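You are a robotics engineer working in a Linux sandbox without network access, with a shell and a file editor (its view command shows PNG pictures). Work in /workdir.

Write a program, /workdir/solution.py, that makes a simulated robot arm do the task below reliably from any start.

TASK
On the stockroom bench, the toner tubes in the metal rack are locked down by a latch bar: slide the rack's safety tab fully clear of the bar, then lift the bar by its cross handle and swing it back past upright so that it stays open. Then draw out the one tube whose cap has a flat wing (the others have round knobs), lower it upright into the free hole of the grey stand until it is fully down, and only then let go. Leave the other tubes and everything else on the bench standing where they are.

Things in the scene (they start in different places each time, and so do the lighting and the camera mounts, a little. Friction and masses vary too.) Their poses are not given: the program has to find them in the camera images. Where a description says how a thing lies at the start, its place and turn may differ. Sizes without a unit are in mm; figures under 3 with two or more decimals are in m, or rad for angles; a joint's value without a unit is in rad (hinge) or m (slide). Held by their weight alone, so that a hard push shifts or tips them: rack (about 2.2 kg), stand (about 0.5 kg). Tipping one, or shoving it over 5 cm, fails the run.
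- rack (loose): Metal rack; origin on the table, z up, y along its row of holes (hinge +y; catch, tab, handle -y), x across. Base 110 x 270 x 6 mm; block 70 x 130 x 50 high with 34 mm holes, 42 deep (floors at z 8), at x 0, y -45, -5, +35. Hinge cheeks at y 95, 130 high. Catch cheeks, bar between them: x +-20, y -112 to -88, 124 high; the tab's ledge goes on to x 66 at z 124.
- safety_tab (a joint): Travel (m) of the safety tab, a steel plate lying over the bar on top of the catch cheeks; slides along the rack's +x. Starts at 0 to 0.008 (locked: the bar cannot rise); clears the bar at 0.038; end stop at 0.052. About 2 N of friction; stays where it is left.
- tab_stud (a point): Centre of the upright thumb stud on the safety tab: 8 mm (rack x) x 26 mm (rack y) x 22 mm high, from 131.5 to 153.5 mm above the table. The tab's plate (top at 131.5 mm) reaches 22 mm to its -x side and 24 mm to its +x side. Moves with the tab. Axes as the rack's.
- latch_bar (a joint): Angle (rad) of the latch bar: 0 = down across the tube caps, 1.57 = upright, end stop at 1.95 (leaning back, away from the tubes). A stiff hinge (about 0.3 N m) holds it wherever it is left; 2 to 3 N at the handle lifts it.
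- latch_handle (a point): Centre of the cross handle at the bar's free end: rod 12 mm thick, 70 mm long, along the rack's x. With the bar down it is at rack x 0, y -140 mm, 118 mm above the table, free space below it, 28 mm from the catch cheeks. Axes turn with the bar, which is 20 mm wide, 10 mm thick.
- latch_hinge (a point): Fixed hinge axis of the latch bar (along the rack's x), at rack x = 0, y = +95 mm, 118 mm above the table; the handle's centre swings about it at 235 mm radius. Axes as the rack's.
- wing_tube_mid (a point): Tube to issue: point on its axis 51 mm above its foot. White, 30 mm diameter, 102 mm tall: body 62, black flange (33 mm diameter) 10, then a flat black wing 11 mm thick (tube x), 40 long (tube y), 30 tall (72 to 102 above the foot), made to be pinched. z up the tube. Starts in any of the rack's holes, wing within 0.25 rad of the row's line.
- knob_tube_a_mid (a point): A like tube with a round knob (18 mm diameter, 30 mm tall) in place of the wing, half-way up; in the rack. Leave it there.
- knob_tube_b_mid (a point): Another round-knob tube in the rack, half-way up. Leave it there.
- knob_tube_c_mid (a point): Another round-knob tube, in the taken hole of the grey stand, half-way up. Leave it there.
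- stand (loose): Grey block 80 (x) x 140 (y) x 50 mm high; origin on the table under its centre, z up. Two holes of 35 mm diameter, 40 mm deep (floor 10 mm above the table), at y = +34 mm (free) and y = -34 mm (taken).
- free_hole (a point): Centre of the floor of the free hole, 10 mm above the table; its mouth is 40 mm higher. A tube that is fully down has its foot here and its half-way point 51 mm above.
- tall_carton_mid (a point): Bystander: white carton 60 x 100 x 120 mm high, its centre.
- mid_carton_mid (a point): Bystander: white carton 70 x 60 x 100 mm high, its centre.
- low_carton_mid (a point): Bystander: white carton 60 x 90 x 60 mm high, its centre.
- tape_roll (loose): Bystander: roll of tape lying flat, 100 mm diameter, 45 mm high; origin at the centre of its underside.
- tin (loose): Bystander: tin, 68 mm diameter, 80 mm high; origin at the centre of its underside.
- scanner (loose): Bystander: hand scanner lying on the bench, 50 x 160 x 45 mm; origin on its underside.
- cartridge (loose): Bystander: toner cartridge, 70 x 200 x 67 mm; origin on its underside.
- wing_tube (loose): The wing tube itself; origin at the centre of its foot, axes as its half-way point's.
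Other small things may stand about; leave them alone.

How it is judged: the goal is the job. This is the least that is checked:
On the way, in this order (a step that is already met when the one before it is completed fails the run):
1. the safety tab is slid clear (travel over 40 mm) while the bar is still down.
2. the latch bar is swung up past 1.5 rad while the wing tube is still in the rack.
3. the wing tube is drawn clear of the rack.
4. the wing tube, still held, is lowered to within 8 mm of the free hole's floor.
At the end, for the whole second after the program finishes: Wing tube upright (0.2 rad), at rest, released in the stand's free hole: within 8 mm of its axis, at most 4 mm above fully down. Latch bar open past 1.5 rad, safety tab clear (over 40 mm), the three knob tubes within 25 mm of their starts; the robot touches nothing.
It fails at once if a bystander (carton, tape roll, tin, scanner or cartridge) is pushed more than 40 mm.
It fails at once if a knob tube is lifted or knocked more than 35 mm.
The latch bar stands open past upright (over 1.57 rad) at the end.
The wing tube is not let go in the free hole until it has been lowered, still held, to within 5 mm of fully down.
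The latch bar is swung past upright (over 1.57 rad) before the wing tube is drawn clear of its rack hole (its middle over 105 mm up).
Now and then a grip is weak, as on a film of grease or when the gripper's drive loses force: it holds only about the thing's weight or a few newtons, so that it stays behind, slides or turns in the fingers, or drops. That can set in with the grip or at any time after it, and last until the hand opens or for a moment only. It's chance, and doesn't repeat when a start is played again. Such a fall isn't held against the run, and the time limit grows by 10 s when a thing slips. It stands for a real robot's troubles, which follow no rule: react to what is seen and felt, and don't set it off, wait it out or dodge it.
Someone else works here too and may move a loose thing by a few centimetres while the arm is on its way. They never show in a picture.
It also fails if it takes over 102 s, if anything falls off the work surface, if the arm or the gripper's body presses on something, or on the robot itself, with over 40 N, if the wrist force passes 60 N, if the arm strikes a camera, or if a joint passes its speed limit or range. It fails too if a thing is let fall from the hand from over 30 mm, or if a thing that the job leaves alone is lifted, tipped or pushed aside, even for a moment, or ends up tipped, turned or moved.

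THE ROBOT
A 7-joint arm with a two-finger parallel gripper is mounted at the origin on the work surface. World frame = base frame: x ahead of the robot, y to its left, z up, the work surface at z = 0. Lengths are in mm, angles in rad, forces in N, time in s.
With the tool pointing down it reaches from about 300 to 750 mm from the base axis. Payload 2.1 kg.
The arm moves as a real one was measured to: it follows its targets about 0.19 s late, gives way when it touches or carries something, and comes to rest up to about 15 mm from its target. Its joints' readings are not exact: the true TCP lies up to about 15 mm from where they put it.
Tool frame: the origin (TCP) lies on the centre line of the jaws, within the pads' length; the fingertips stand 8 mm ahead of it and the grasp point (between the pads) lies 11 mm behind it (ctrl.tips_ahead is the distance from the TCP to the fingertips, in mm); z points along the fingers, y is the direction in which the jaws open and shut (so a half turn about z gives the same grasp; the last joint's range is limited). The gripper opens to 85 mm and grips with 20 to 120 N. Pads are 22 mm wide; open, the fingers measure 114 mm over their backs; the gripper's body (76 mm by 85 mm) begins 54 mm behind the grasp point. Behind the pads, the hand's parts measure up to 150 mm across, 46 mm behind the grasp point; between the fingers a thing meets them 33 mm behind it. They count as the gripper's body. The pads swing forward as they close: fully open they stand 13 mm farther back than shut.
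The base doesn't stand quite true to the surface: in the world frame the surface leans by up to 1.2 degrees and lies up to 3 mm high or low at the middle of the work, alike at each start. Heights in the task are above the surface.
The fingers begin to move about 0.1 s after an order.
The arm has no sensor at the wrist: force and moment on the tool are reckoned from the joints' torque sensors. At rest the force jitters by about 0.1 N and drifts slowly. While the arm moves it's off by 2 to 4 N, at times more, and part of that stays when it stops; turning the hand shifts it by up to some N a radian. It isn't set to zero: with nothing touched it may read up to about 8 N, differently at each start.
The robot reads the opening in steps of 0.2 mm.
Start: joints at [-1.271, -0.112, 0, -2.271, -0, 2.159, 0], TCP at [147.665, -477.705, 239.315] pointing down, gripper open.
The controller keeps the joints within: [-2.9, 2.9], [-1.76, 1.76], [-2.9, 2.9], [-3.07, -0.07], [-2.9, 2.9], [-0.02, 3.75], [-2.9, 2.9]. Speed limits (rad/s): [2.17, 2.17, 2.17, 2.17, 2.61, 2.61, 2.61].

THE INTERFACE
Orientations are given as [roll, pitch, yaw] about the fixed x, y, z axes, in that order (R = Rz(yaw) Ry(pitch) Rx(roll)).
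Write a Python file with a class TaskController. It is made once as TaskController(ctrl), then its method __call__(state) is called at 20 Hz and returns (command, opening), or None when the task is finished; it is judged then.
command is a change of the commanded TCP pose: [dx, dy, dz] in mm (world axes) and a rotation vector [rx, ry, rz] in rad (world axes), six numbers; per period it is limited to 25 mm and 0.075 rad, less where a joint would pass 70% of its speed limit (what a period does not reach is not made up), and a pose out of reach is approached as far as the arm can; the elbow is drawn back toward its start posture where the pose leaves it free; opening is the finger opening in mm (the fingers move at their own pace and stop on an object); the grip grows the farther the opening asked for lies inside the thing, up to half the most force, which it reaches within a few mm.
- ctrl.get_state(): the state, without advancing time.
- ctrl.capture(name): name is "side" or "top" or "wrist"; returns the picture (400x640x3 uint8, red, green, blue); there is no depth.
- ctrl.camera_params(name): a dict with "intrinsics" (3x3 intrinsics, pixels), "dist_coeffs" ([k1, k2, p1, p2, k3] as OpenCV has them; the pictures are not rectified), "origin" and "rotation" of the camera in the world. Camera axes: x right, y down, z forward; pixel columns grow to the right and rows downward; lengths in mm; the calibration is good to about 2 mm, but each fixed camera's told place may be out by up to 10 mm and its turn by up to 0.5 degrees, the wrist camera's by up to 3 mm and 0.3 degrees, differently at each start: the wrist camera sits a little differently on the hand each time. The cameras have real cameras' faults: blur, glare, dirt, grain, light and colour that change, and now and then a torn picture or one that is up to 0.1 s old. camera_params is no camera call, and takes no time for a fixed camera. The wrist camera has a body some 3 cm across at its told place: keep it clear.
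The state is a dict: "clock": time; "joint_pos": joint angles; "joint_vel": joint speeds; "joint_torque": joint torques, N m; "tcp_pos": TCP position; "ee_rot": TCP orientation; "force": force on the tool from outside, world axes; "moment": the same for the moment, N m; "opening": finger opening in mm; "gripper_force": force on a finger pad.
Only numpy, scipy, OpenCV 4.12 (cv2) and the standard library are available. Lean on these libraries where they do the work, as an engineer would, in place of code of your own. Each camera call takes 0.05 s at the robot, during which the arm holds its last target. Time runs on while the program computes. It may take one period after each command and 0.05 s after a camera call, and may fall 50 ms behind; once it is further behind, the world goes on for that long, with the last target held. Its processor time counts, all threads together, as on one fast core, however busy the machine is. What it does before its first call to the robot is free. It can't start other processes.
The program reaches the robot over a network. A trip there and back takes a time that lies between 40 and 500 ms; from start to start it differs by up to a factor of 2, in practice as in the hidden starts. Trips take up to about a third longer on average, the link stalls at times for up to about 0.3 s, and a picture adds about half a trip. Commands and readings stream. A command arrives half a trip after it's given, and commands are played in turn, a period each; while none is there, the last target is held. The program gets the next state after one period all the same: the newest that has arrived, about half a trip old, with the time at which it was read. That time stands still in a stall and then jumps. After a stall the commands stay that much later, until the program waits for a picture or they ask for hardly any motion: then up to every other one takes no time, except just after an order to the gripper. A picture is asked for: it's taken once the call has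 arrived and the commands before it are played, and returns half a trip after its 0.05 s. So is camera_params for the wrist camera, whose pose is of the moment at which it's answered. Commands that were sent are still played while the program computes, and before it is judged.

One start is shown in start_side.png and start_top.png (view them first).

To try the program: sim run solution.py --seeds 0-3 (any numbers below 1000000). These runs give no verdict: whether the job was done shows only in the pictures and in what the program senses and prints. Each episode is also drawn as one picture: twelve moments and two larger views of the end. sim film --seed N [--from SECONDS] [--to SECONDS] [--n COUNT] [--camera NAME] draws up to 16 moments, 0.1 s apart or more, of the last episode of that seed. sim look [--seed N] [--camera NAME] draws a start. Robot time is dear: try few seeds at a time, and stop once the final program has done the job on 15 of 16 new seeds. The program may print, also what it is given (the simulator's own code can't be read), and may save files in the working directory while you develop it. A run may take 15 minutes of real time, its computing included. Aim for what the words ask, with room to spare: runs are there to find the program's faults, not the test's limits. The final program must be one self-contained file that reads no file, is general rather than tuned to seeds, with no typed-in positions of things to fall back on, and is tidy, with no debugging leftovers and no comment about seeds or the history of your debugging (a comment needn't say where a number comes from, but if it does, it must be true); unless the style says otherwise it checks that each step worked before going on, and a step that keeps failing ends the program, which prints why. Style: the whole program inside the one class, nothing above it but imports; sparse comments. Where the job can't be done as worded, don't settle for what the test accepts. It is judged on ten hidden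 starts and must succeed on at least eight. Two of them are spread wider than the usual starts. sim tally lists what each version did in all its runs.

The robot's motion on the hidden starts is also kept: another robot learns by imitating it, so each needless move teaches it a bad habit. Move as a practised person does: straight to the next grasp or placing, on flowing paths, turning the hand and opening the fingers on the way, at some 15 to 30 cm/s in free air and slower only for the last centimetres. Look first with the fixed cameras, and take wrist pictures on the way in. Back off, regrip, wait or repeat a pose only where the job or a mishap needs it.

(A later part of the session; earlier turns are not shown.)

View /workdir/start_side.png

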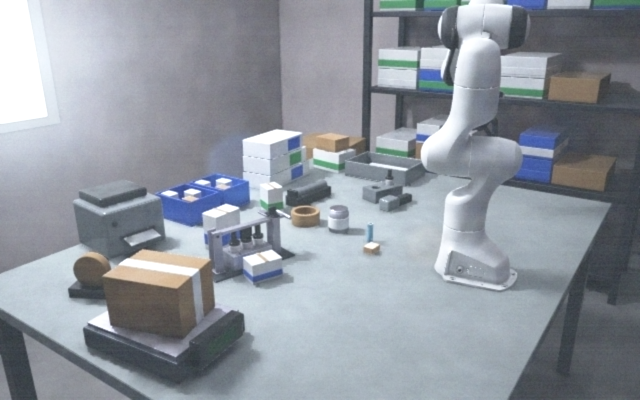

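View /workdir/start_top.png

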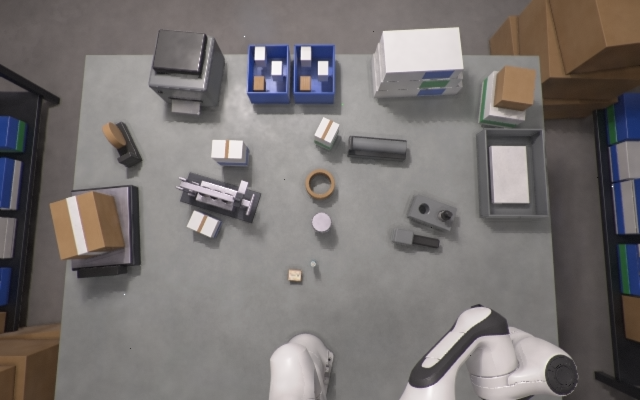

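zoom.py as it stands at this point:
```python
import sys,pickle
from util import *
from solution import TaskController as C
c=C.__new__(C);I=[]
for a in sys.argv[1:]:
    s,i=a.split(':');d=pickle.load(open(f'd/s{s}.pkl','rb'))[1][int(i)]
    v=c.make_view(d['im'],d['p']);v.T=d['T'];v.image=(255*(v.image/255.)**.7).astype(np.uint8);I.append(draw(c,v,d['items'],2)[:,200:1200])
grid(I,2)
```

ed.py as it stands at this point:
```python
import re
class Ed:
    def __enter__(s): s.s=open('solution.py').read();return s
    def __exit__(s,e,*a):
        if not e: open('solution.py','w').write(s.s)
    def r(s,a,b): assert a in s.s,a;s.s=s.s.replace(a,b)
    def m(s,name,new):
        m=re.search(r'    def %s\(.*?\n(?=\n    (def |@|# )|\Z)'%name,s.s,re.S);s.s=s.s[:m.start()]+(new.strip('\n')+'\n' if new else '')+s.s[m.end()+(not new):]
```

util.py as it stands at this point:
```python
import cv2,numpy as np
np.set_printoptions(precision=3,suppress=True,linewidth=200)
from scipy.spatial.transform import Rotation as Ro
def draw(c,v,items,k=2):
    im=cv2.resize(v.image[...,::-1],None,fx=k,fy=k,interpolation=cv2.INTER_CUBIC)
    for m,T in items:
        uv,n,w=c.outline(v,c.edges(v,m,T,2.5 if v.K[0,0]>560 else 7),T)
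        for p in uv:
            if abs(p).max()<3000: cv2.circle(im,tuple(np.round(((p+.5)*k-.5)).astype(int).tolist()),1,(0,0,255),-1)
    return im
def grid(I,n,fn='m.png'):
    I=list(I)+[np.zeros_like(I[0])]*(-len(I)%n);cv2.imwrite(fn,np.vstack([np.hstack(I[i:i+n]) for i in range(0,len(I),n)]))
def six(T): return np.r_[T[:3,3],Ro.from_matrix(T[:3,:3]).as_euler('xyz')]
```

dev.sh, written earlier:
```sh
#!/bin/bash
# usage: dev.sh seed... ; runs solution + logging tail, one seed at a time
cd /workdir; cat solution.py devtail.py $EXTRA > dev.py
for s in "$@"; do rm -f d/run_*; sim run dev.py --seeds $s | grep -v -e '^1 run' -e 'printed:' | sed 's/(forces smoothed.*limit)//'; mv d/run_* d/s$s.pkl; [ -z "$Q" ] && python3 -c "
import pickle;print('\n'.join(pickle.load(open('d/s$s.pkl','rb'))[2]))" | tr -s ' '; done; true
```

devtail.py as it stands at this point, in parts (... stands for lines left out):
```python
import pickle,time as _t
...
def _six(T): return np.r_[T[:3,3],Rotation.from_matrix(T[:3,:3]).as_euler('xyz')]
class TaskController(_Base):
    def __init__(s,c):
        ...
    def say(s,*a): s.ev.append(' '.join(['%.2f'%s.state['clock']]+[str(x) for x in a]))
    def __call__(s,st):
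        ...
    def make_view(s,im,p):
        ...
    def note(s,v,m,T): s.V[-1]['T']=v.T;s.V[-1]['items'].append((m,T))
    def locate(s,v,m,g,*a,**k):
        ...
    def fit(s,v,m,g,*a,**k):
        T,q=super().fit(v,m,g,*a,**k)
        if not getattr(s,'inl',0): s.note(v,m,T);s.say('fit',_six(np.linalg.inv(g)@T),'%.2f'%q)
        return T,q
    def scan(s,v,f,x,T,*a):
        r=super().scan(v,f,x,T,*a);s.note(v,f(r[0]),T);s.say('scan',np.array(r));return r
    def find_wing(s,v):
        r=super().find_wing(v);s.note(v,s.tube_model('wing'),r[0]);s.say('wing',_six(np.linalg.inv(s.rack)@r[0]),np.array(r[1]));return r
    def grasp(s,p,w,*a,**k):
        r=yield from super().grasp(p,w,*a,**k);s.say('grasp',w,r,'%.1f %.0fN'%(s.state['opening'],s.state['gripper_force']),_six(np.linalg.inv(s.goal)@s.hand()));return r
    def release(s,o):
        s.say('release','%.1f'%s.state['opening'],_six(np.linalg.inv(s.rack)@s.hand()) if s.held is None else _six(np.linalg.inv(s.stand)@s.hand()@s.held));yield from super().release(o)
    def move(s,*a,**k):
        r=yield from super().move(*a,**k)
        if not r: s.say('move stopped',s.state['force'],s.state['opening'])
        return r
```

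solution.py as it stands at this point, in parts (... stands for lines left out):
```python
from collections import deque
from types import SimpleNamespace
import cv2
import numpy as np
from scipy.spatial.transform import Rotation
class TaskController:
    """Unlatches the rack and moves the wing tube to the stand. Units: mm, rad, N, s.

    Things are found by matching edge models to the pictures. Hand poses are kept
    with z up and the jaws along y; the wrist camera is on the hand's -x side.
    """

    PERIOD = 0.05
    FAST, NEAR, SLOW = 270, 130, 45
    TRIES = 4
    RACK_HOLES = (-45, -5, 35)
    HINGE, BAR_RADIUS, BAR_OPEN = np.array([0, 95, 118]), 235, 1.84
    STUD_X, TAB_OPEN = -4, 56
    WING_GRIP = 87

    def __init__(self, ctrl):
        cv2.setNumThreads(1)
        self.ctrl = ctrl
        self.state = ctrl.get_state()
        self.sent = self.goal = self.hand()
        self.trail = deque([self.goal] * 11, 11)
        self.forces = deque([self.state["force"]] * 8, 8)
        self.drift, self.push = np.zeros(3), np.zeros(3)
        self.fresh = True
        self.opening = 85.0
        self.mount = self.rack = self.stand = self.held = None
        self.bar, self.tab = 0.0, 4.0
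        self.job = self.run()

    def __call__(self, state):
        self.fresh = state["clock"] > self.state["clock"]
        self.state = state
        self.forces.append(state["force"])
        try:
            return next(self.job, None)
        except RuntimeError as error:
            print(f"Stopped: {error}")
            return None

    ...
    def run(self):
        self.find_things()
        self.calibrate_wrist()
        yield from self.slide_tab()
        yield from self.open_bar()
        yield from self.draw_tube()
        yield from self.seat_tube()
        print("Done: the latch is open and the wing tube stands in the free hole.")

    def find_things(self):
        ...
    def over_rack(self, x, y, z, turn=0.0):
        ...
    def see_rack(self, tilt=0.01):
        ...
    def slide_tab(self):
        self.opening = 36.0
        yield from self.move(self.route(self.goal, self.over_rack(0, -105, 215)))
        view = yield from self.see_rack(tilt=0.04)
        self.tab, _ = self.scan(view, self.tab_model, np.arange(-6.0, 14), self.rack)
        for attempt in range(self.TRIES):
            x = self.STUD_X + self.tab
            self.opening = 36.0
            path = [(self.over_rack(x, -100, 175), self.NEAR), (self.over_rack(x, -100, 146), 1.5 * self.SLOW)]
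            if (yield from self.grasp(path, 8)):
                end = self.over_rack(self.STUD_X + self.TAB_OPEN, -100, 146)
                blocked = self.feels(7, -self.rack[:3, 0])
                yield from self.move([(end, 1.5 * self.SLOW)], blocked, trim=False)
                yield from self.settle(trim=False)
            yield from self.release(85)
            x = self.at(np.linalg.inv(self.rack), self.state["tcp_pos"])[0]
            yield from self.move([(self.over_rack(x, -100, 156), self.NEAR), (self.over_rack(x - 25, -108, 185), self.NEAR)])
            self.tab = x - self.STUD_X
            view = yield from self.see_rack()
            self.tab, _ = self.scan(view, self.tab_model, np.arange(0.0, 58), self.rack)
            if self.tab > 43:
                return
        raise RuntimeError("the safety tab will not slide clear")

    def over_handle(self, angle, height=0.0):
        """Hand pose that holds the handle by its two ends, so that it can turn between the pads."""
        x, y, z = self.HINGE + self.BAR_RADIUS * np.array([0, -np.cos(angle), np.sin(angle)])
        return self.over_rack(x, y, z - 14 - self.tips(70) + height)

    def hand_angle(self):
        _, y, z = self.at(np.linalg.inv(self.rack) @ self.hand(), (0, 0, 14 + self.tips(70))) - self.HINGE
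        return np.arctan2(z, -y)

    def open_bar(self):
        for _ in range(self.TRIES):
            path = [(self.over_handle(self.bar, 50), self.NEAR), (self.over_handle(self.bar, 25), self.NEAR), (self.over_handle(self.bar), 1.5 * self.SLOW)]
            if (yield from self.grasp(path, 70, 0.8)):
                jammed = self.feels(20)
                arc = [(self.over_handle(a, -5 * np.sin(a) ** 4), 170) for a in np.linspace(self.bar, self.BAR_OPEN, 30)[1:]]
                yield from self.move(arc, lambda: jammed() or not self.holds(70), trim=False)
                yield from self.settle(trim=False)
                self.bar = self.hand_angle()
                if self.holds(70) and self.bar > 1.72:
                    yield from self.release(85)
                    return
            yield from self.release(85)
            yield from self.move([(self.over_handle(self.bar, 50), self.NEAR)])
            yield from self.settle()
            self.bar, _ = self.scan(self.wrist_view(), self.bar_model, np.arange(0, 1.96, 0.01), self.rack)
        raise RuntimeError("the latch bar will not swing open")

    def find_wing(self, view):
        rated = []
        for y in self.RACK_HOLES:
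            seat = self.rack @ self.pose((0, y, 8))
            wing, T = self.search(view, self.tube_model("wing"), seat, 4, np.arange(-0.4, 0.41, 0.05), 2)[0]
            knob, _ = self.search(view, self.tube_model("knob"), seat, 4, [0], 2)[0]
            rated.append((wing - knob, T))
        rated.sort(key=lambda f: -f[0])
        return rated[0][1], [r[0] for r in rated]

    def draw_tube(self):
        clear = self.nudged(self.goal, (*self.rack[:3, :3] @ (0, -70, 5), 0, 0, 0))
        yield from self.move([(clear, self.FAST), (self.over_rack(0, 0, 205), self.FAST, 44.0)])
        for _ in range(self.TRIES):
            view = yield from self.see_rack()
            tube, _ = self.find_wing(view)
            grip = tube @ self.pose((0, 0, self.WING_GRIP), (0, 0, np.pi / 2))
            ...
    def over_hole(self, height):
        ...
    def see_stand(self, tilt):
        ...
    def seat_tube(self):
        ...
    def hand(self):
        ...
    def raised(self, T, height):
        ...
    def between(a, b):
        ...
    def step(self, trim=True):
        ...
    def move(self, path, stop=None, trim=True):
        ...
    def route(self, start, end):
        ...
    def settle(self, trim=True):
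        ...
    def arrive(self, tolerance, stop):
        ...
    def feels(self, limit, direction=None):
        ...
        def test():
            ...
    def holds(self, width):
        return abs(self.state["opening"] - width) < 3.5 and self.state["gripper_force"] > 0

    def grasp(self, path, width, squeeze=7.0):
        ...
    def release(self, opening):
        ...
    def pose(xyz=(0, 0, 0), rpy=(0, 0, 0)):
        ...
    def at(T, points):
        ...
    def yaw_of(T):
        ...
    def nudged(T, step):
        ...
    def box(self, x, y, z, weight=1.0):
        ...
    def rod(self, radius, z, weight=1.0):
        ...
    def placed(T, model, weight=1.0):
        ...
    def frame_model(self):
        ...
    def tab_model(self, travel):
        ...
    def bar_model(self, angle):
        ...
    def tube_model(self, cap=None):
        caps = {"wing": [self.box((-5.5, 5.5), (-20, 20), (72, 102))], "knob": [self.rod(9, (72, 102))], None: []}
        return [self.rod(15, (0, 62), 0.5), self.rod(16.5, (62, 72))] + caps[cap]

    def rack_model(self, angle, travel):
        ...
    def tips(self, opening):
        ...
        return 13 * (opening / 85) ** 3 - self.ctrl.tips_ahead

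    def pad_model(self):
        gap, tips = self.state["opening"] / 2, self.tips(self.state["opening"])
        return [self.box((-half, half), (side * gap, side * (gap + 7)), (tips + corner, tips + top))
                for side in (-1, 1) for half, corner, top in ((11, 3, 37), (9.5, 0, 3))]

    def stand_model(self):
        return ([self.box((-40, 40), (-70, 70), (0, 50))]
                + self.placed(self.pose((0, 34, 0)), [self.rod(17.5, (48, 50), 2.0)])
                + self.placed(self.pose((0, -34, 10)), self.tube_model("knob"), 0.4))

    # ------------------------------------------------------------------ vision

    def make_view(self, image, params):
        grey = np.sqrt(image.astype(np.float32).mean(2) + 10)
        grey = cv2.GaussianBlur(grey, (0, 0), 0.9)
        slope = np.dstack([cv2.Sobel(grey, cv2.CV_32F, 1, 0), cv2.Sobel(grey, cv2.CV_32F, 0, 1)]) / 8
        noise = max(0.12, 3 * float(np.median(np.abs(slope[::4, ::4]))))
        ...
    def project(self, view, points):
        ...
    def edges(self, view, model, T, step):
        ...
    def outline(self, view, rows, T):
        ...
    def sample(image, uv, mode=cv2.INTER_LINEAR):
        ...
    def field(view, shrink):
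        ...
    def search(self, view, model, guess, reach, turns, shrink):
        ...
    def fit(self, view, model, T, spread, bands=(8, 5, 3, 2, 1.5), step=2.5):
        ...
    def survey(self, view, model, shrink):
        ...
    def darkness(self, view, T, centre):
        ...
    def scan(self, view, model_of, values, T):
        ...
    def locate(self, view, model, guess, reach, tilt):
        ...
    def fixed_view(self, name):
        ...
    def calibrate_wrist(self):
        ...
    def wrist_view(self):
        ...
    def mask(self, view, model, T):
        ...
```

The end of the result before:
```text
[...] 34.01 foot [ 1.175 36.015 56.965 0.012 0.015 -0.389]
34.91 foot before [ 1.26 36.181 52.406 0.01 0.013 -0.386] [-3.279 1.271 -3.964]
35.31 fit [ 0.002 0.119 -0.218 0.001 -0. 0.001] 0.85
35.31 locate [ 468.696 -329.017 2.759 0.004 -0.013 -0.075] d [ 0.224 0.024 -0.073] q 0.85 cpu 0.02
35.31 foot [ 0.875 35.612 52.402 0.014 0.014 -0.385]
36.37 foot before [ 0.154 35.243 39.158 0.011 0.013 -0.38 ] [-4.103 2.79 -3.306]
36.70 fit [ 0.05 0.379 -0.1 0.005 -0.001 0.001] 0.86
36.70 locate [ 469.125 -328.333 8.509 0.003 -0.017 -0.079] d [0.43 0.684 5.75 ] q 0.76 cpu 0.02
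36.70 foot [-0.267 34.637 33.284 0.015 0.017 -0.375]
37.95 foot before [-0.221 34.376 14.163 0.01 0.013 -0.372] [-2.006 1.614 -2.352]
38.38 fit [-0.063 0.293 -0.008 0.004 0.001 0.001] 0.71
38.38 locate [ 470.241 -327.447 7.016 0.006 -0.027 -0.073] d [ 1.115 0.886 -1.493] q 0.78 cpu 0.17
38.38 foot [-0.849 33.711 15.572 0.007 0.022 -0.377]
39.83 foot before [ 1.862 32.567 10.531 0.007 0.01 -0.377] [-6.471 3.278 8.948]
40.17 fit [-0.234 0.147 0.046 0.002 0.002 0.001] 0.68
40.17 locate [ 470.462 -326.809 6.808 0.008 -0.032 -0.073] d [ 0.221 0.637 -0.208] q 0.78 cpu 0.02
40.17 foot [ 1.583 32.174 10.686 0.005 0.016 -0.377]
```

```bash
cd /workdir; cp d/s1.pkl d/sc1.pkl; cp d/s2.pkl d/sc2.pkl; python3 zoom.py 2:4 2:10 2:12 2:15
```

View /workdir/m.png

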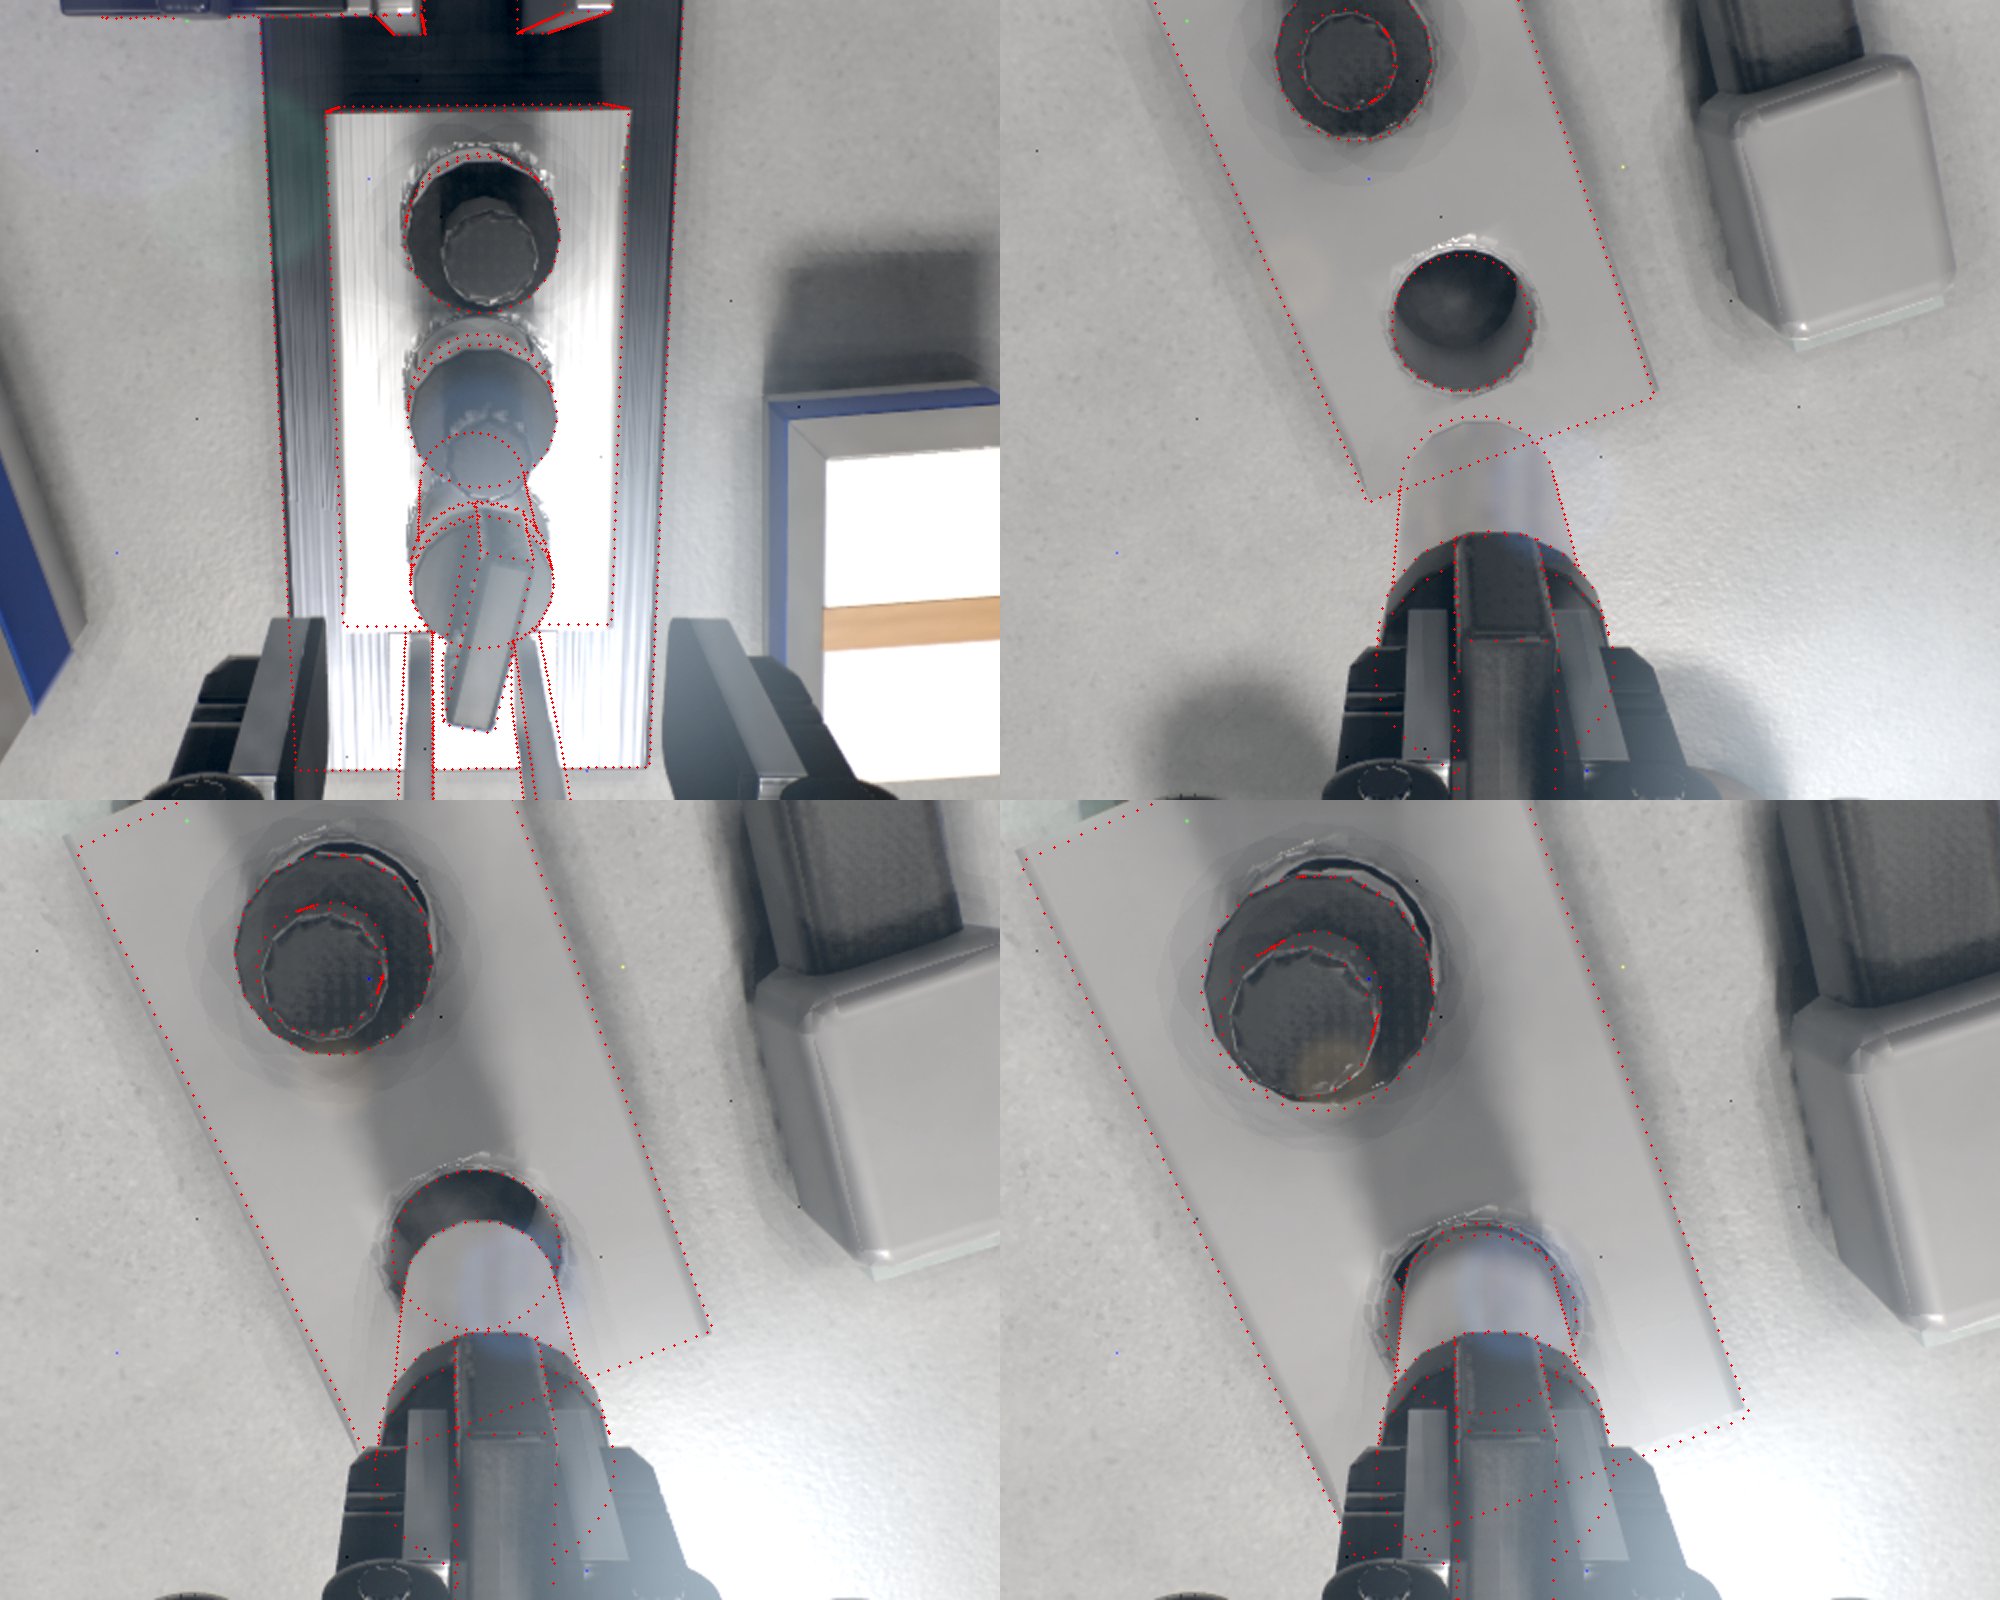

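```bash
cd /workdir; python3 - <<'E'
from ed import Ed
with Ed() as e:
    e.r('''        for is_round, frame, half, _ in model:
            p = (rows''','''        for is_round, frame, half, _ in model:
            if half.min() < 0.3:  # a mere line on a surface hides nothing
                continue
            p = (rows''')
E
cat > t12.py <<'E'
import pickle
from util import *
from types import SimpleNamespace as N
from solution import TaskController as C
c=C.__new__(C);c.ctrl=N(tips_ahead=8)
def M(b,wi,hz,wo,wt):
    return [c.box((-40,40),(-70,70),(0,50-b),.5),c.box((-40+b,40-b),(-70,70),(49.9,50),wi)][:0]+[c.box((-40,40),(-70,70),(0,48),1),c.box((-40+b,40-b),(-70,70),(49.9,50),wi)]+c.placed(c.pose((0,34,0)),[c.rod(17.5,(hz-.1,hz),2),c.rod(19.5,(49.9,50),wo)])+c.placed(c.pose((0,-34,10)),c.tube_model('knob'),wt)
D=[]
for n in ('c1','c2'):
    for d in pickle.load(open(f'd/s{n}.pkl','rb'))[1][10:15]:
        v=c.make_view(d['im'],d['p']);v.T=d['T'];c.mask(v,*d['items'][0]);D.append((v,d['items'][1][1]))
r=np.random.default_rng(0)
for a in [None,(2,0,48,0,.4),(2,.5,48,0,.4),(2,.5,48,1,.4),(2,1,48,1,.4),(1.5,.5,48,1,.4),(2,.5,48,1,1)]:
    m=M(*a) if a else c.stand_model();o=[];I=[]
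    for v,T in D:
        F=[c.fit(v,m,c.nudged(T,np.r_[r.normal(0,1,2),z-T[2,3],0,0,0]),(10,10,10,.01,.01,.1)) for z in (2,7,12)];o.append([c.at(f[0],(0,34,50))[2]-50 for f in F]+[f[1] for f in F]);I.append(draw(c,v,[(m,max(F,key=lambda f:f[1])[0])])[:,200:1200])
    print(a);print(np.array(o).T.round(2))
grid([I[2],I[7]],2)
E
python3 t12.py
```

```text
None
[[8.87 9.62 8.99 9.27 9.28 3.61 2.65 3.01 5.37 2.85]
 [9.04 9.74 9.04 9.3  9.29 3.82 3.13 4.46 8.71 8.7 ]
 [9.23 9.82 9.09 9.32 9.31 8.71 5.46 8.51 8.75 8.75]
 [0.9  0.81 0.78 0.8  0.78 0.83 0.82 0.85 0.75 0.82]
 [0.9  0.81 0.79 0.8  0.78 0.83 0.82 0.84 0.77 0.74]
 [0.9  0.81 0.8  0.8  0.78 0.78 0.82 0.79 0.77 0.74]]
(2, 0, 48, 0, 0.4)
[[10.55 11.68 11.2  11.29 11.3   5.43  5.37  4.94  5.26  8.41]
 [10.66 11.74 11.23 11.32 11.33 11.85  6.91  7.41  6.77 10.69]
 [10.77 11.8  11.25 11.34 11.35 12.65  7.85  7.75 10.85 10.74]
 [ 0.91  0.83  0.83  0.82  0.81  0.84  0.85  0.87  0.86  0.78]
 [ 0.91  0.83  0.83  0.82  0.81  0.79  0.85  0.85  0.84  0.78]
 [ 0.91  0.84  0.83  0.82  0.81  0.78  0.84  0.84  0.8   0.78]]
(2, 0.5, 48, 0, 0.4)
[[10.48 12.24 11.19 11.31 11.39 12.44 10.34  8.84 10.58 10.59]
 [10.61 12.37 11.22 11.34 11.41 12.73 10.47 10.46 10.62 10.62]
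 [10.73 12.48 11.25 11.36 11.43 13.03 10.53 10.59 10.67 10.65]
 [ 0.83  0.85  0.77  0.76  0.78  0.78  0.78  0.77  0.78  0.75]
 [ 0.83  0.84  0.76  0.77  0.78  0.77  0.79  0.8   0.78  0.75]
 [ 0.83  0.84  0.77  0.77  0.79  0.78  0.79  0.8   0.78  0.76]]
(2, 0.5, 48, 1, 0.4)
[[10.52 12.19 11.19 11.3  11.39 11.93 10.32  8.49  9.25  9.88]
 [10.61 12.5  11.22 11.33 11.39 12.35 10.46  9.27 10.64 10.66]
 [10.73 12.59 11.24 11.35 11.41 12.71 10.55 10.62 10.56 10.7 ]
 [ 0.74  0.83  0.74  0.74  0.77  0.71  0.74  0.72  0.73  0.74]
 [ 0.75  0.81  0.74  0.74  0.77  0.72  0.75  0.72  0.76  0.72]
 [ 0.75  0.8   0.75  0.74  0.77  0.71  0.75  0.76  0.75  0.72]]
(2, 1, 48, 1, 0.4)
[[10.56 12.27 11.37 11.77 11.93 12.5  10.54 10.52 10.49 10.42]
 [10.69 12.39 11.34 11.81 11.96 12.75 10.61 10.58 10.5  10.45]
 [10.78 12.59 11.37 11.85 11.97 12.93 10.97 10.63 10.54 10.48]
 [ 0.71  0.84  0.75  0.74  0.76  0.72  0.73  0.75  0.76  0.73]
 [ 0.71  0.84  0.73  0.74  0.77  0.72  0.74  0.75  0.75  0.73]
 [ 0.71  0.83  0.74  0.73  0.76  0.72  0.76  0.75  0.76  0.72]]
(1.5, 0.5, 48, 1, 0.4)
[[10.56 12.   11.41 11.43 11.48 10.39  8.82  7.62  8.6   9.57]
 [10.74 12.04 11.44 11.45 11.5  10.93  9.9   8.37  7.96 10.02]
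 [10.84 12.08 11.45 11.47 11.52 11.24 10.08  9.71 10.49 10.6 ]
 [ 0.77  0.83  0.82  0.79  0.81  0.76  0.8   0.76  0.76  0.78]
 [ 0.77  0.84  0.82  0.79  0.81  0.74  0.77  0.76  0.77  0.76]
 [ 0.77  0.84  0.81  0.79  0.81  0.73  0.77  0.76  0.76  0.74]]
(2, 0.5, 48, 1, 1)
[[10.42 11.98 11.17 11.28 11.29  8.33  7.24  6.3   5.55  8.28]
 [10.5  12.06 11.19 11.29 11.28 11.09  7.82  7.33  7.26  9.07]
 [10.62 12.41 11.22 11.32 11.3  11.77  9.99  7.9  10.61 10.55]
 [ 0.75  0.82  0.73  0.72  0.73  0.75  0.74  0.73  0.73  0.75]
 [ 0.75  0.81  0.73  0.71  0.73  0.72  0.75  0.73  0.73  0.76]
 [ 0.75  0.8   0.73  0.72  0.73  0.72  0.75  0.73  0.75  0.73]]
```

```bash
cd /workdir; python3 - <<'E'
from ed import Ed
with Ed() as e:
    e.m('stand_model','''
    def stand_model(self):
        """The block with the bevels of its long edges, the free hole's rim and the knob tube."""
        return ([self.box((-40.4, 40.4), (-70, 70), (0, 49.8)), self.box((-38.5, 38.5), (-70, 70), (49.9, 50), 0.4)]
                + self.placed(self.pose((0, 34, 0)), [self.rod(17.5, (49.6, 49.7), 2.0)])
                + self.placed(self.pose((0, -34, 10)), self.tube_model("knob"), 0.4))
''')
    e.r("self.rod(15, (0, 62), 0.5), self.rod(16.5, (62, 72))","self.rod(14.8, (0, 62), 0.5), self.rod(16.2, (62, 72))")
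    e.r('''        yield from self.draw_tube()
        yield from self.seat_tube()
''','''        yield from self.issue_tube(view)
''')
    e.r("        yield from self.open_bar()","        view = yield from self.open_bar()")
    e.m('hand_angle','''
    def handle_angle(self, hand):
        _, y, z = self.at(np.linalg.inv(self.rack) @ hand, (0, 0, 14 + self.tips(70))) - self.HINGE
        return float(np.clip(np.arctan2(z, -y), 0, 1.95))
''')
    e.m('open_bar','''
    def open_bar(self):
        """Swing the bar back and go on to above the tubes; returns the view from there."""
        lead_in = []
        for _ in range(self.TRIES):
            path = [(self.over_handle(self.bar, height), speed, 85.0) for height, speed in ((50, self.NEAR), (25, self.NEAR), (0, self.SLOW))]
            # A light grip lets the handle turn freely; a firm one drags the rack along.
            if (yield from self.grasp(lead_in + path, 70, squeeze=0.8)):
                jammed = self.feels(14)
                arc = [(self.over_handle(a, -4 * np.sin(a) ** 4), 180) for a in np.linspace(self.bar, self.BAR_OPEN, 30)[1:]]
                if (yield from self.move(arc, lambda: jammed() or not self.holds(70), trim=False)):
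                    yield from self.settle(trim=False)
                self.bar = self.handle_angle(self.last_grip)
            swung = self.holds(70) and self.bar > 1.72
            yield from self.release(85)
            if not swung:
                yield from self.move([(self.raised(self.goal, 25), self.NEAR), (self.over_handle(self.bar, 55), self.NEAR)])
                yield from self.see_rack(bar_known=False)
            lead_in = []
            if self.bar > 1.72:
                aside = self.goal @ self.pose((-70, 0, 5))
                yield from self.move([(aside, self.FAST), (self.over_rack(0, 0, 205), self.FAST, 44.0)])
                view = yield from self.see_rack()
                if swung:
                    self.bar = self.handle_angle(self.last_grip)
                if self.bar > 1.68:
                    return view
                lead_in = [(self.over_handle(self.bar, 50) @ self.pose((-100, 0, 0)), self.FAST, 85.0)]
        raise RuntimeError("the latch bar will not swing open")
''')
    e.m('see_rack','''
    def see_rack(self, tilt=0.01, bar_known=True):
        for _ in range(self.TRIES):
            yield from self.settle()
            view = self.wrist_view()
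            if not bar_known:
                self.bar, _ = self.scan(view, self.bar_model, np.arange(max(self.bar - 0.4, 0), self.bar + 0.2, 0.005), self.rack)
            T, share = self.locate(view, self.rack_model(self.bar, self.tab), self.rack, 70, tilt)
            if share > 0.5:
                self.rack = T
                return view
        raise RuntimeError("the wrist camera cannot make out the rack")
''')
    e.m('find_wing','''
    def find_wing(self, view, seats):
        """Pose of the wing tube if it stands in one of the given seats."""
        rated = []
        for seat in seats:
            wing, T = self.search(view, self.tube_model("wing")[1:], seat, 4, np.arange(-0.4, 0.41, 0.04), 2)[0]
            knob, _ = self.search(view, self.tube_model("knob")[1:], seat, 4, [0], 2)[0]
            rated.append((wing - knob, wing, T))
        self.rated = [r[:2] for r in rated]
        lead, score, T = max(rated, key=lambda f: f[0])
        return T if lead > -0.03 and score > 0.22 else None
''')
    e.m('draw_tube','''
    def rack_seats(self):
        return [self.rack @ self.pose((0, y, 8)) for y in self.RACK_HOLES]

    def issue_tube(self, view):
        tube = self.find_wing(view, self.rack_seats())
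        if tube is None:
            tube = yield from self.look_in_rack()
        for _ in range(self.TRIES):
            if tube is None:
                raise RuntimeError("the wing tube is not to be seen in the rack or the stand")
            seated = (yield from self.carry(tube)) and (yield from self.seat())
            if self.held is not None:
                tube, self.held = self.last_grip @ self.held, None
            yield from self.release(40)
            if self.off_hole(tube) < 60:
                tube = yield from self.look_in_stand()
                if seated and tube is not None:
                    return
            else:
                tube = yield from self.look_in_rack()
        raise RuntimeError("the wing tube keeps slipping from the fingers")

    def off_hole(self, tube):
        return np.linalg.norm(self.at(np.linalg.inv(self.stand), tube[:3, 3])[:2] - (0, 34))

    def look_in_rack(self):
        for x in (0, -20, 20):
            above = self.over_rack(x, 0, 205)
            yield from self.move([(self.raised(self.goal, max(above[2, 3] - self.goal[2, 3] - 25, 0)), self.NEAR), (above, self.NEAR, 44.0)])
            tube = self.find_wing((yield from self.see_rack()), self.rack_seats())
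            if tube is not None:
                return tube

    def look_in_stand(self):
        turn = self.yaw_of(self.goal) - self.yaw_of(self.stand)
        yield from self.move([(self.stand @ self.pose((0, 34, 175), (0, 0, turn)), 1.5 * self.NEAR)])
        for _ in range(2):
            view = yield from self.see_stand()
            tube = self.find_wing(view, [self.stand @ self.pose((0, 34, 10), (0, 0, turn - np.pi / 2))])
            if tube is not None:
                return tube

    def carry(self, tube):
        """Pinch the wing and bring the tube to above the free hole; False if the grip fails."""
        grip = tube @ self.pose((0, 0, self.WING_GRIP), (0, 0, np.pi / 2))
        path = [(self.raised(grip, 75), self.NEAR, 32.0), (self.raised(grip, 28), self.NEAR), (grip, self.SLOW)]
        if not (yield from self.grasp(path, 11)):
            return False
        self.held = np.linalg.inv(grip) @ tube
        if self.off_hole(tube) < 10:
            return True
        top = self.raised(grip, 185)
        path = [(self.raised(grip, 45), self.NEAR), (top, self.FAST)] + self.route(top, self.over_hole(150))
        return (yield from self.move(path, lambda: not self.holds(11)))
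''')
    e.m('see_stand','''
    def see_held(self, view):
        """Update where the tube sits in the fingers; it can slide or swing only between the pads."""
        model = self.tube_model("wing")
        nominal = self.pose((0, 0, -self.WING_GRIP), (0, 0, -np.pi / 2))
        local = SimpleNamespace(**{**vars(view), "T": self.mount, "clear": np.ones_like(view.clear), "fields": {}})
        held, share = self.fit(local, model, nominal, (3, 0.5, 3, 0.003, 0.003, 0.003), (12, 7, 4, 2, 1.5), 1)
        if share < 0.72:
            found = [self.search(local, model, self.pose((0, 0, z), (0, swing, 0)) @ nominal, (20, 1), [0], 4)[0]
                     for z in range(-18, 19, 6) for swing in np.arange(-0.6, 0.61, 0.1)]
            for _, T in sorted(found, key=lambda f: -f[0])[:3]:
                T, other = self.fit(local, model, T, (3, 0.5, 3, 0.003, 0.05, 0.003), step=1)
                if other > share + 0.04:
                    held, share = T, other
        if share > 0.45:
            self.held = held
        self.mask(view, model, view.hand @ self.held)

    def see_stand(self, tilt=0.01):
        for _ in range(self.TRIES):
            yield from self.settle()
            view = self.wrist_view()
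            if self.holds(11):
                self.see_held(view)
            T, share = self.locate(view, self.stand_model(), self.stand, 70, tilt)
            if share > 0.45:
                self.stand = T
                return view
        raise RuntimeError("the wrist camera cannot make out the stand")
''')
    e.m('seat_tube','''
    def foot_height(self):
        return (np.linalg.inv(self.stand) @ self.hand() @ self.held)[2, 3]

    def seat(self):
        """Lower the held tube until it bears on the hole's floor; False if the grip fails."""
        def lost():
            return not self.holds(11)

        if self.foot_height() > 100:
            yield from self.see_stand(tilt=0.02)
            yield from self.move([(self.over_hole(120), self.NEAR), (self.over_hole(66), self.NEAR)], lost)
        for _ in range(2 * self.TRIES):
            if self.foot_height() > 25 and not lost():
                yield from self.see_stand()
            if lost():
                return False
            bears = self.feels(4, self.stand[:3, 2])
            path = [(self.over_hole(z), speed) for z, speed in ((58, 35), (44, 30), (16, self.SLOW)) if z < self.foot_height()]
            yield from self.move(path + [(self.over_hole(-6), 30)], lambda: bears() or lost())
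            yield from self.settle(trim=False)
            if lost():
                return False
            if self.foot_height() < 15:
                return True
            yield from self.move([(self.over_hole(66), self.SLOW)], lost)
        raise RuntimeError("the wing tube will not go down the free hole")
''')
    e.r("1.5 * self.SLOW","self.SLOW");e.r("270, 130, 45","270, 140, 65")
    e.r('''        self.forces.append(state["force"])
''','''        self.forces.append(state["force"])
        self.grips.append(state["gripper_force"])
        if state["gripper_force"] > 0:
            self.last_grip = self.hand()
''')
    e.r("self.sent = self.goal = self.hand()","self.sent = self.goal = self.last_grip = self.hand()")
    e.r("        self.drift, self.push =","        self.grips = deque([0.0], 2)\n        self.drift, self.push =")
    e.r('self.state["gripper_force"] > 0\n\n    def grasp','max(self.grips) > 0\n\n    def grasp')
s=open('devtail.py').read()
a=s.index("    def find_wing");b=s.index("    def grasp")
s=s[:a]+'''    def find_wing(s,v,seats):
        r=super().find_wing(v,seats)
        if r is not None: s.note(v,s.tube_model('wing')[1:],r)
        s.say('wing',r is not None and _six(np.linalg.inv(seats[0])@r)[[0,1,5]],np.array(s.rated).ravel());return r
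    def see_held(s,v):
        s.inl=1;s.qs=[];super().see_held(v);s.inl=0;s.note(v,s.tube_model('wing'),v.hand@s.held);s.say('held',_six(s.held),np.array(s.qs))
'''+s[b:]
s=s.replace("        if not getattr(s,'inl',0)","        getattr(s,'qs',[]).append(q)\n        if not getattr(s,'inl',0)")
s=s.replace("    def release(s,o):","""    def seat(s):
        r=yield from super().seat();s.say('seat',r,_six(np.linalg.inv(s.stand)@s.hand()@s.held));return r
    def release(s,o):""").replace("s.state['force'],s.state['opening'])","s.state['force']-s.forces[0],'%.1f'%s.state['opening'],s.held is not None and _six(np.linalg.inv(s.stand)@s.hand()@s.held)[:3])")
open('devtail.py','w').write(s)
E
./dev.sh 0 3 4 5 8
```

```text
seed 0: ran (29.53 s, 1.48 s of it while the program computed)
  peaks : {'wrist_N': 12.74, 'joint_speed': 0.37}
    Done: the latch is open and the wing tube stands in the free hole.
seed 0 drawn, picture: /workdir/pics/film_8_0.png
0.88 fit [-0.239 -0.099 1.009 -0. -0. 0. ] 0.67
4.11 locate [486.595 154.089 2.805 -0.008 -0.039 -0.333] d [ 5.191 -10.208 2.805] q 0.83 cpu 0.24
4.11 scan [3. 0.397]
5.83 grasp 8 True 6.4 63N [-0.601 0.149 -1.236 0.013 -0.004 0.005]
7.08 release 6.4 [ 44.187 -100.628 143.783 0.001 -0.008 1.563]
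8.70 locate [486.112 158.434 0.663 -0.007 -0.045 -0.324] d [-0.483 4.345 -2.141] q 0.73 cpu 0.24
8.70 scan [51. 0.514]
10.82 grasp 70 True 69.5 19N [-0.632 1.087 0.73 0.004 -0.004 -0.013]
13.97 release 69.5 [ 7.692 161.723 335.115 -0.025 -0.034 1.582]
16.12 locate [489.016 159.866 7.818 -0. -0.041 -0.317] d [2.904 1.432 7.154] q 0.87 cpu 0.07
16.12 wing [-0.255 0.779 0.12 ] [ 0.2 0.445 -0.097 0.215 -0.138 0.281]
18.42 grasp 11 True 9.5 61N [-0.103 1.19 2.563 -0.003 0.015 0.002]
21.99 held [ 1.51 0.265 -90.624 0. -0.001 -1.57 ] [0.654 0.633 0.672 0.608]
21.99 locate [ 423.073 -369.481 3.799 0.013 0.001 -0.163] d [ 2.522 -10.583 3.799] q 0.83 cpu 0.02
23.48 held [ 1.253 0.272 -90.226 0. -0. -1.57 ] [0.693 0.696 0.711 0.711]
23.48 locate [ 420.885 -368.607 8.637 0.015 0.005 -0.146] d [-2.188 0.874 4.839] q 0.57 cpu 0.13
25.57 move stopped [-0.476 0.736 6.3 ] 9.5 [-0.772 33.669 10.122]
25.72 seat True [-0.374 33.558 9.975 -0.007 0.015 -0.056]
25.72 release 9.5 [ 100.542 -492.23 97.332 0.063 -0.013 1.684]
28.05 locate [ 419.584 -367.722 2.82 0.012 0.002 -0.166] d [-1.3 0.885 -5.817] q 0.68 cpu 0.13
28.05 wing [-2.849 1.821 0.04 ] [0.205 0.498]
seed 3: ran (28.98 s, 1.07 s of it while the program computed)
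  peaks : {'wrist_N': 7.18, 'joint_speed': 0.28}
    Done: the latch is open and the wing tube stands in the free hole.
seed 3 drawn, picture: /workdir/pics/film_9_3.png
0.92 fit [-0.099 -0.014 1.236 -0. -0. -0. ] 0.64
4.28 locate [547.465 90.481 4.456 -0.015 -0.034 0.063] d [ 9.45 -3.636 4.456] q 0.87 cpu 0.23
4.28 scan [2. 0.386]
6.06 grasp 8 True 6.4 64N [-0.115 0.932 -1.828 0.01 -0.01 0. ]
7.47 release 6.4 [ 46.545 -100.001 143.31 -0.003 -0.012 1.576]
9.46 locate [547.454 92.194 3.431 -0.02 -0.035 0.07 ] d [-0.011 1.712 -1.025] q 0.83 cpu 0.05
9.46 scan [49. 0.448]
11.34 grasp 70 True 69.5 17N [-0.326 1.238 2.155 0.001 0.007 -0.007]
14.49 release 69.5 [ 5.196 161.822 337.74 -0.034 -0.02 1.584]
16.81 locate [548.941 94.689 6.266 -0.019 -0.043 0.075] d [1.487 2.495 2.835] q 0.90 cpu 0.08
16.81 wing [-0.064 39.149 -0.16 ] [-0.187 0.308 0.219 0.443 -0.086 0.208]
18.73 grasp 11 True 9.8 62N [-0.114 0.268 -0.614 0.01 0. 0.009]
22.05 held [ 6.156 0.147 -93.358 -0.001 -0. -1.571] [0.579 0.651 0.505 0.436]
22.05 locate [ 642.333 -252.362 6.222 -0.005 -0.013 0.144] d [ 5.472 -0.717 6.222] q 0.79 cpu 0.02
23.52 held [ 3.898 0.236 -87.631 0.001 0.001 -1.571] [0.687 0.664 0.664 0.684]
23.52 locate [ 641.957 -252.01 8.315 -0.011 -0.014 0.143] d [-0.377 0.353 2.094] q 0.79 cpu 0.02
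25.55 move stopped [-3.463 1.613 13.897] 9.8 [ 0.306 35.155 10.001]
25.72 seat True [ 0.547 34.907 10.018 0.009 0.009 -0.228]
25.72 release 9.8 [ 68.009 -323.337 90.404 0.038 -0.013 1.411]
27.48 locate [ 640.764 -252.437 7.934 -0.013 -0.019 0.153] d [-1.193 -0.427 -0.381] q 0.60 cpu 0.12
27.48 wing [ 0.783 0.059 -0.04 ] [0.186 0.468]
seed 4: ran (45.86 s, 1.98 s of it while the program computed)
  peaks : {'wrist_N': 18.63, 'joint_speed': 0.39}
    Stopped: the wing tube will not go down the free hole
seed 4 drawn, picture: /workdir/pics/film_10_4.png
0.90 fit [ 0.057 -0.106 0.674 0. 0. 0. ] 0.68
4.61 locate [567.057 154.775 4.291 -0.007 -0.037 -0.289] d [18.763 -4.133 4.291] q 0.89 cpu 0.22
4.61 scan [5. 0.507]
6.34 grasp 8 True 6.6 62N [-0.085 -0.839 -1.56 0.014 -0.006 0.006]
7.64 release 6.6 [ 45.453 -100.502 143.616 0.001 -0.01 1.563]
9.38 locate [567.092 155.592 4.282 -0.006 -0.037 -0.287] d [ 0.035 0.817 -0.009] q 0.86 cpu 0.05
9.38 scan [50. 0.534]
11.47 grasp 70 True 69.5 18N [-0.957 1.606 2.022 -0.001 0.008 -0.007]
14.61 release 69.5 [ 4.44 161.743 335.879 -0.024 -0.031 1.583]
16.81 locate [568.793 156.376 9.082 -0.002 -0.042 -0.277] d [1.701 0.784 4.799] q 0.90 cpu 0.07
16.81 wing [-0. 80. -0.12] [-0.273 0.289 -0.208 0.262 0.196 0.464]
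18.88 grasp 11 True 9.6 61N [-0.32 0.342 2.882 0.001 0.009 0.013]
22.24 held [ 1.624 -0.014 -88.483 0. 0.001 -1.571] [0.655 0.688 0.631 0.654]
22.24 locate [ 497.905 -250.685 3.129 0.002 -0.017 -0.235] d [21.384 -9.139 3.129] q 0.77 cpu 0.09
23.88 held [ 1.937 0.127 -89.228 0. 0.002 -1.571] [0.67 0.678 0.645 0.634]
23.88 locate [ 494.902 -247.837 2.411 0. -0.011 -0.253] d [-3.003 2.848 -0.718] q 0.81 cpu 0.02
24.97 move stopped [-1.973 -0.341 4.458] 9.6 [-0.3 34.499 52.766]
26.26 held [ 1.81 0.09 -88.947 0. 0.001 -1.571] [0.635 0.657 0.627 0.631]
26.26 locate [ 495.468 -249.206 4.716 -0. -0.011 -0.268] d [ 0.566 -1.369 2.305] q 0.87 cpu 0.02
27.38 move stopped [0.756 0.537 5.84 ] 9.6 [-3.111 34.512 50.546]
28.82 held [ 1.86 0.113 -89.066 0. 0.002 -1.571] [0.653 0.66 0.646 0.639]
28.82 locate [ 494.677 -249.058 3.527 0.001 -0.009 -0.269] d [-0.791 0.148 -1.189] q 0.85 cpu 0.02
30.00 move stopped [0.264 1.548 6.362] 9.6 [-3.309 35.594 55.489]
31.40 held [ 1.814 0.098 -88.93 0. 0.002 -1.571] [0.653 0.666 0.649 0.641]
31.40 locate [ 494.543 -248.569 3.345 0.001 -0.008 -0.261] d [-0.134 0.49 -0.182] q 0.85 cpu 0.02
32.59 move stopped [-0.388 1.904 6.549] 9.6 [-2.413 35.287 55.75 ]
34.25 held [ 1.806 0.092 -88.926 0. 0.002 -1.571] [0.658 0.65 0.646 0.639]
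34.25 locate [ 494.85 -249.173 3.559 0.001 -0.008 -0.272] d [ 0.307 -0.604 0.214] q 0.88 cpu 0.02
35.24 move stopped [-1.196 -0.08 4.547] 9.6 [-5.04 34.504 55.931]
36.48 held [ 1.875 0.118 -89.107 0. 0.002 -1.571] [0.662 0.659 0.64 0.636]
36.48 locate [ 494.545 -249.196 3.574 0.002 -0.008 -0.271] d [-0.305 -0.023 0.016] q 0.85 cpu 0.02
37.75 move stopped [ 1.159 -0.218 3.73 ] 9.6 [-4.354 34.918 55.497]
39.53 held [ 1.85 0.112 -89.048 0. 0.002 -1.571] [0.663 0.652 0.641 0.646]
39.53 locate [ 494.556 -248.693 2.698 0.001 -0.008 -0.263] d [ 0.012 0.503 -0.877] q 0.85 cpu 0.02
40.72 move stopped [-0.69 -0.924 4.061] 9.6 [-3.601 35.189 56.489]
42.26 held [ 1.835 0.107 -88.987 0. 0.002 -1.571] [0.655 0.665 0.646 0.649]
42.26 locate [ 494.539 -248.79 2.822 0. -0.009 -0.262] d [-0.017 -0.098 0.124] q 0.86 cpu 0.02
43.42 move stopped [-1.431 0.304 6.038] 9.6 [-2.641 34.77 56.102]
seed 5: ran (29.08 s, 1.32 s of it while the program computed)
  peaks : {'wrist_N': 7.21, 'joint_speed': 0.43}
    Done: the latch is open and the wing tube stands in the free hole.
seed 5 drawn, picture: /workdir/pics/film_11_5.png
0.83 fit [-0.45 0.089 1.547 0. -0. -0. ] 0.61
4.56 locate [525.077 275.952 -0.091 -0.014 -0.042 -0.15 ] d [14.19 -4.489 -0.091] q 0.83 cpu 0.22
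4.56 scan [-3. 0.443]
6.28 grasp 8 True 6.6 62N [-0.738 -2.417 -0.55 0.009 -0.006 0.006]
7.62 release 6.6 [ 44.751 -100.949 144.303 0.001 -0.01 1.565]
9.22 locate [523.309 277.378 -0.11 -0.025 -0.04 -0.139] d [-1.768 1.426 -0.02 ] q 0.77 cpu 0.06
9.22 scan [49. 0.442]
11.09 grasp 70 True 69.5 17N [-0.753 1.945 0.885 0.004 -0.002 -0.016]
14.19 release 69.5 [ 4.559 161.86 338.955 -0.024 -0.036 1.583]
16.37 locate [524.362 281.588 7.971 0. -0.035 -0.131] d [1.053 4.21 8.081] q 0.89 cpu 0.06
16.37 wing [-0.717 -0.935 -0.24 ] [ 0.308 0.484 -0.088 0.219 -0.085 0.27 ]
18.40 grasp 11 True 9.6 62N [-1.504 1.184 1.432 -0.007 0.014 0.018]
22.18 held [ 2.713 0.234 -105.346 -0.045 0.001 -1.571] [0.595 0.719 0.732 0.715]
22.18 locate [ 557.809 -303.63 7.595 0.001 -0.007 -0.358] d [ 9.595 -10.399 7.595] q 0.81 cpu 0.08
23.66 held [ 2.025 0.326 -105.152 -0.053 0.001 -1.57 ] [0.599 0.745 0.629 0.681]
23.66 locate [ 556.674 -304.105 7.032 -0.003 -0.012 -0.364] d [-1.135 -0.475 -0.563] q 0.82 cpu 0.02
25.92 move stopped [-1.972 1.886 11.193] 9.3 [-0.556 37.555 1.342]
26.07 seat True [-0.28 37.639 1.386 0.005 0.015 -0.017]
26.07 release 9.3 [ 119.035 -547.362 101.343 0.035 -0.046 1.319]
27.62 locate [ 555.816 -303.283 6.214 -0.004 -0.013 -0.36 ] d [-0.858 0.822 -0.818] q 0.67 cpu 0.11
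27.62 wing [-0.742 -0.286 -0. ] [0.264 0.558]
seed 8: ran (30.61 s, 1.18 s of it while the program computed)
  peaks : {'wrist_N': 12.12, 'joint_speed': 0.3}
    Done: the latch is open and the wing tube stands in the free hole.
seed 8 drawn, picture: /workdir/pics/film_12_8.png
0.82 fit [ 0.125 -0.22 0.588 0. 0. -0. ] 0.60
4.79 locate [443.916 261.587 0.653 -0.018 -0.029 0.202] d [ 9.526 -0.58 0.653] q 0.86 cpu 0.20
4.79 scan [0. 0.476]
6.47 grasp 8 True 6.6 62N [-0.274 -0.035 -2.015 0.011 -0.009 0.006]
7.78 release 6.6 [ 46.172 -100.153 143.349 -0.004 -0.013 1.575]
9.37 locate [443.474 264.133 0.909 -0.015 -0.029 0.211] d [-0.442 2.546 0.255] q 0.86 cpu 0.05
9.37 scan [49. 0.492]
11.31 grasp 70 True 69.5 18N [ 0.494 0.839 0.76 0. 0.002 -0.009]
14.57 release 69.5 [ 3.629 162.175 335.765 -0.029 -0.027 1.583]
17.13 locate [444.915 266.109 3.602 -0.012 -0.032 0.216] d [1.441 1.976 2.693] q 0.83 cpu 0.07
17.13 wing [-0. -0. -0.08] [ 0.251 0.512 -0.173 0.233 -0.153 0.292]
19.43 grasp 11 True 9.8 60N [-0.168 1.106 0.703 0.007 0.006 -0.009]
23.49 held [ 3.707 0.173 -86.275 0.018 0.001 -1.57 ] [0.639 0.679 0.677 0.636]
23.49 locate [ 428.429 -375.654 2.731 0.009 -0.013 0.09 ] d [ 7.525 -6.988 2.731] q 0.79 cpu 0.09
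25.04 held [ 4.714 0.196 -89.383 0.014 -0. -1.571] [0.627 0.66 0.671 0.605]
25.04 locate [ 428.121 -373.464 4.286 0.007 -0.013 0.088] d [-0.307 2.191 1.555] q 0.78 cpu 0.02
26.94 move stopped [-1.389 -0.687 9.82 ] 9.8 [ 0.12 33.843 10.079]
27.09 seat True [ 0.378 33.891 10.002 -0.003 0.019 -0.019]
27.09 release 9.8 [-145.512 -592.631 98.247 0.04 0.003 1.425]
29.13 locate [ 426.588 -372.556 1.965 0.005 -0.012 0.076] d [-1.533 0.907 -2.322] q 0.68 cpu 0.11
29.13 wing [-0. -0. 0.04] [0.254 0.564]
```

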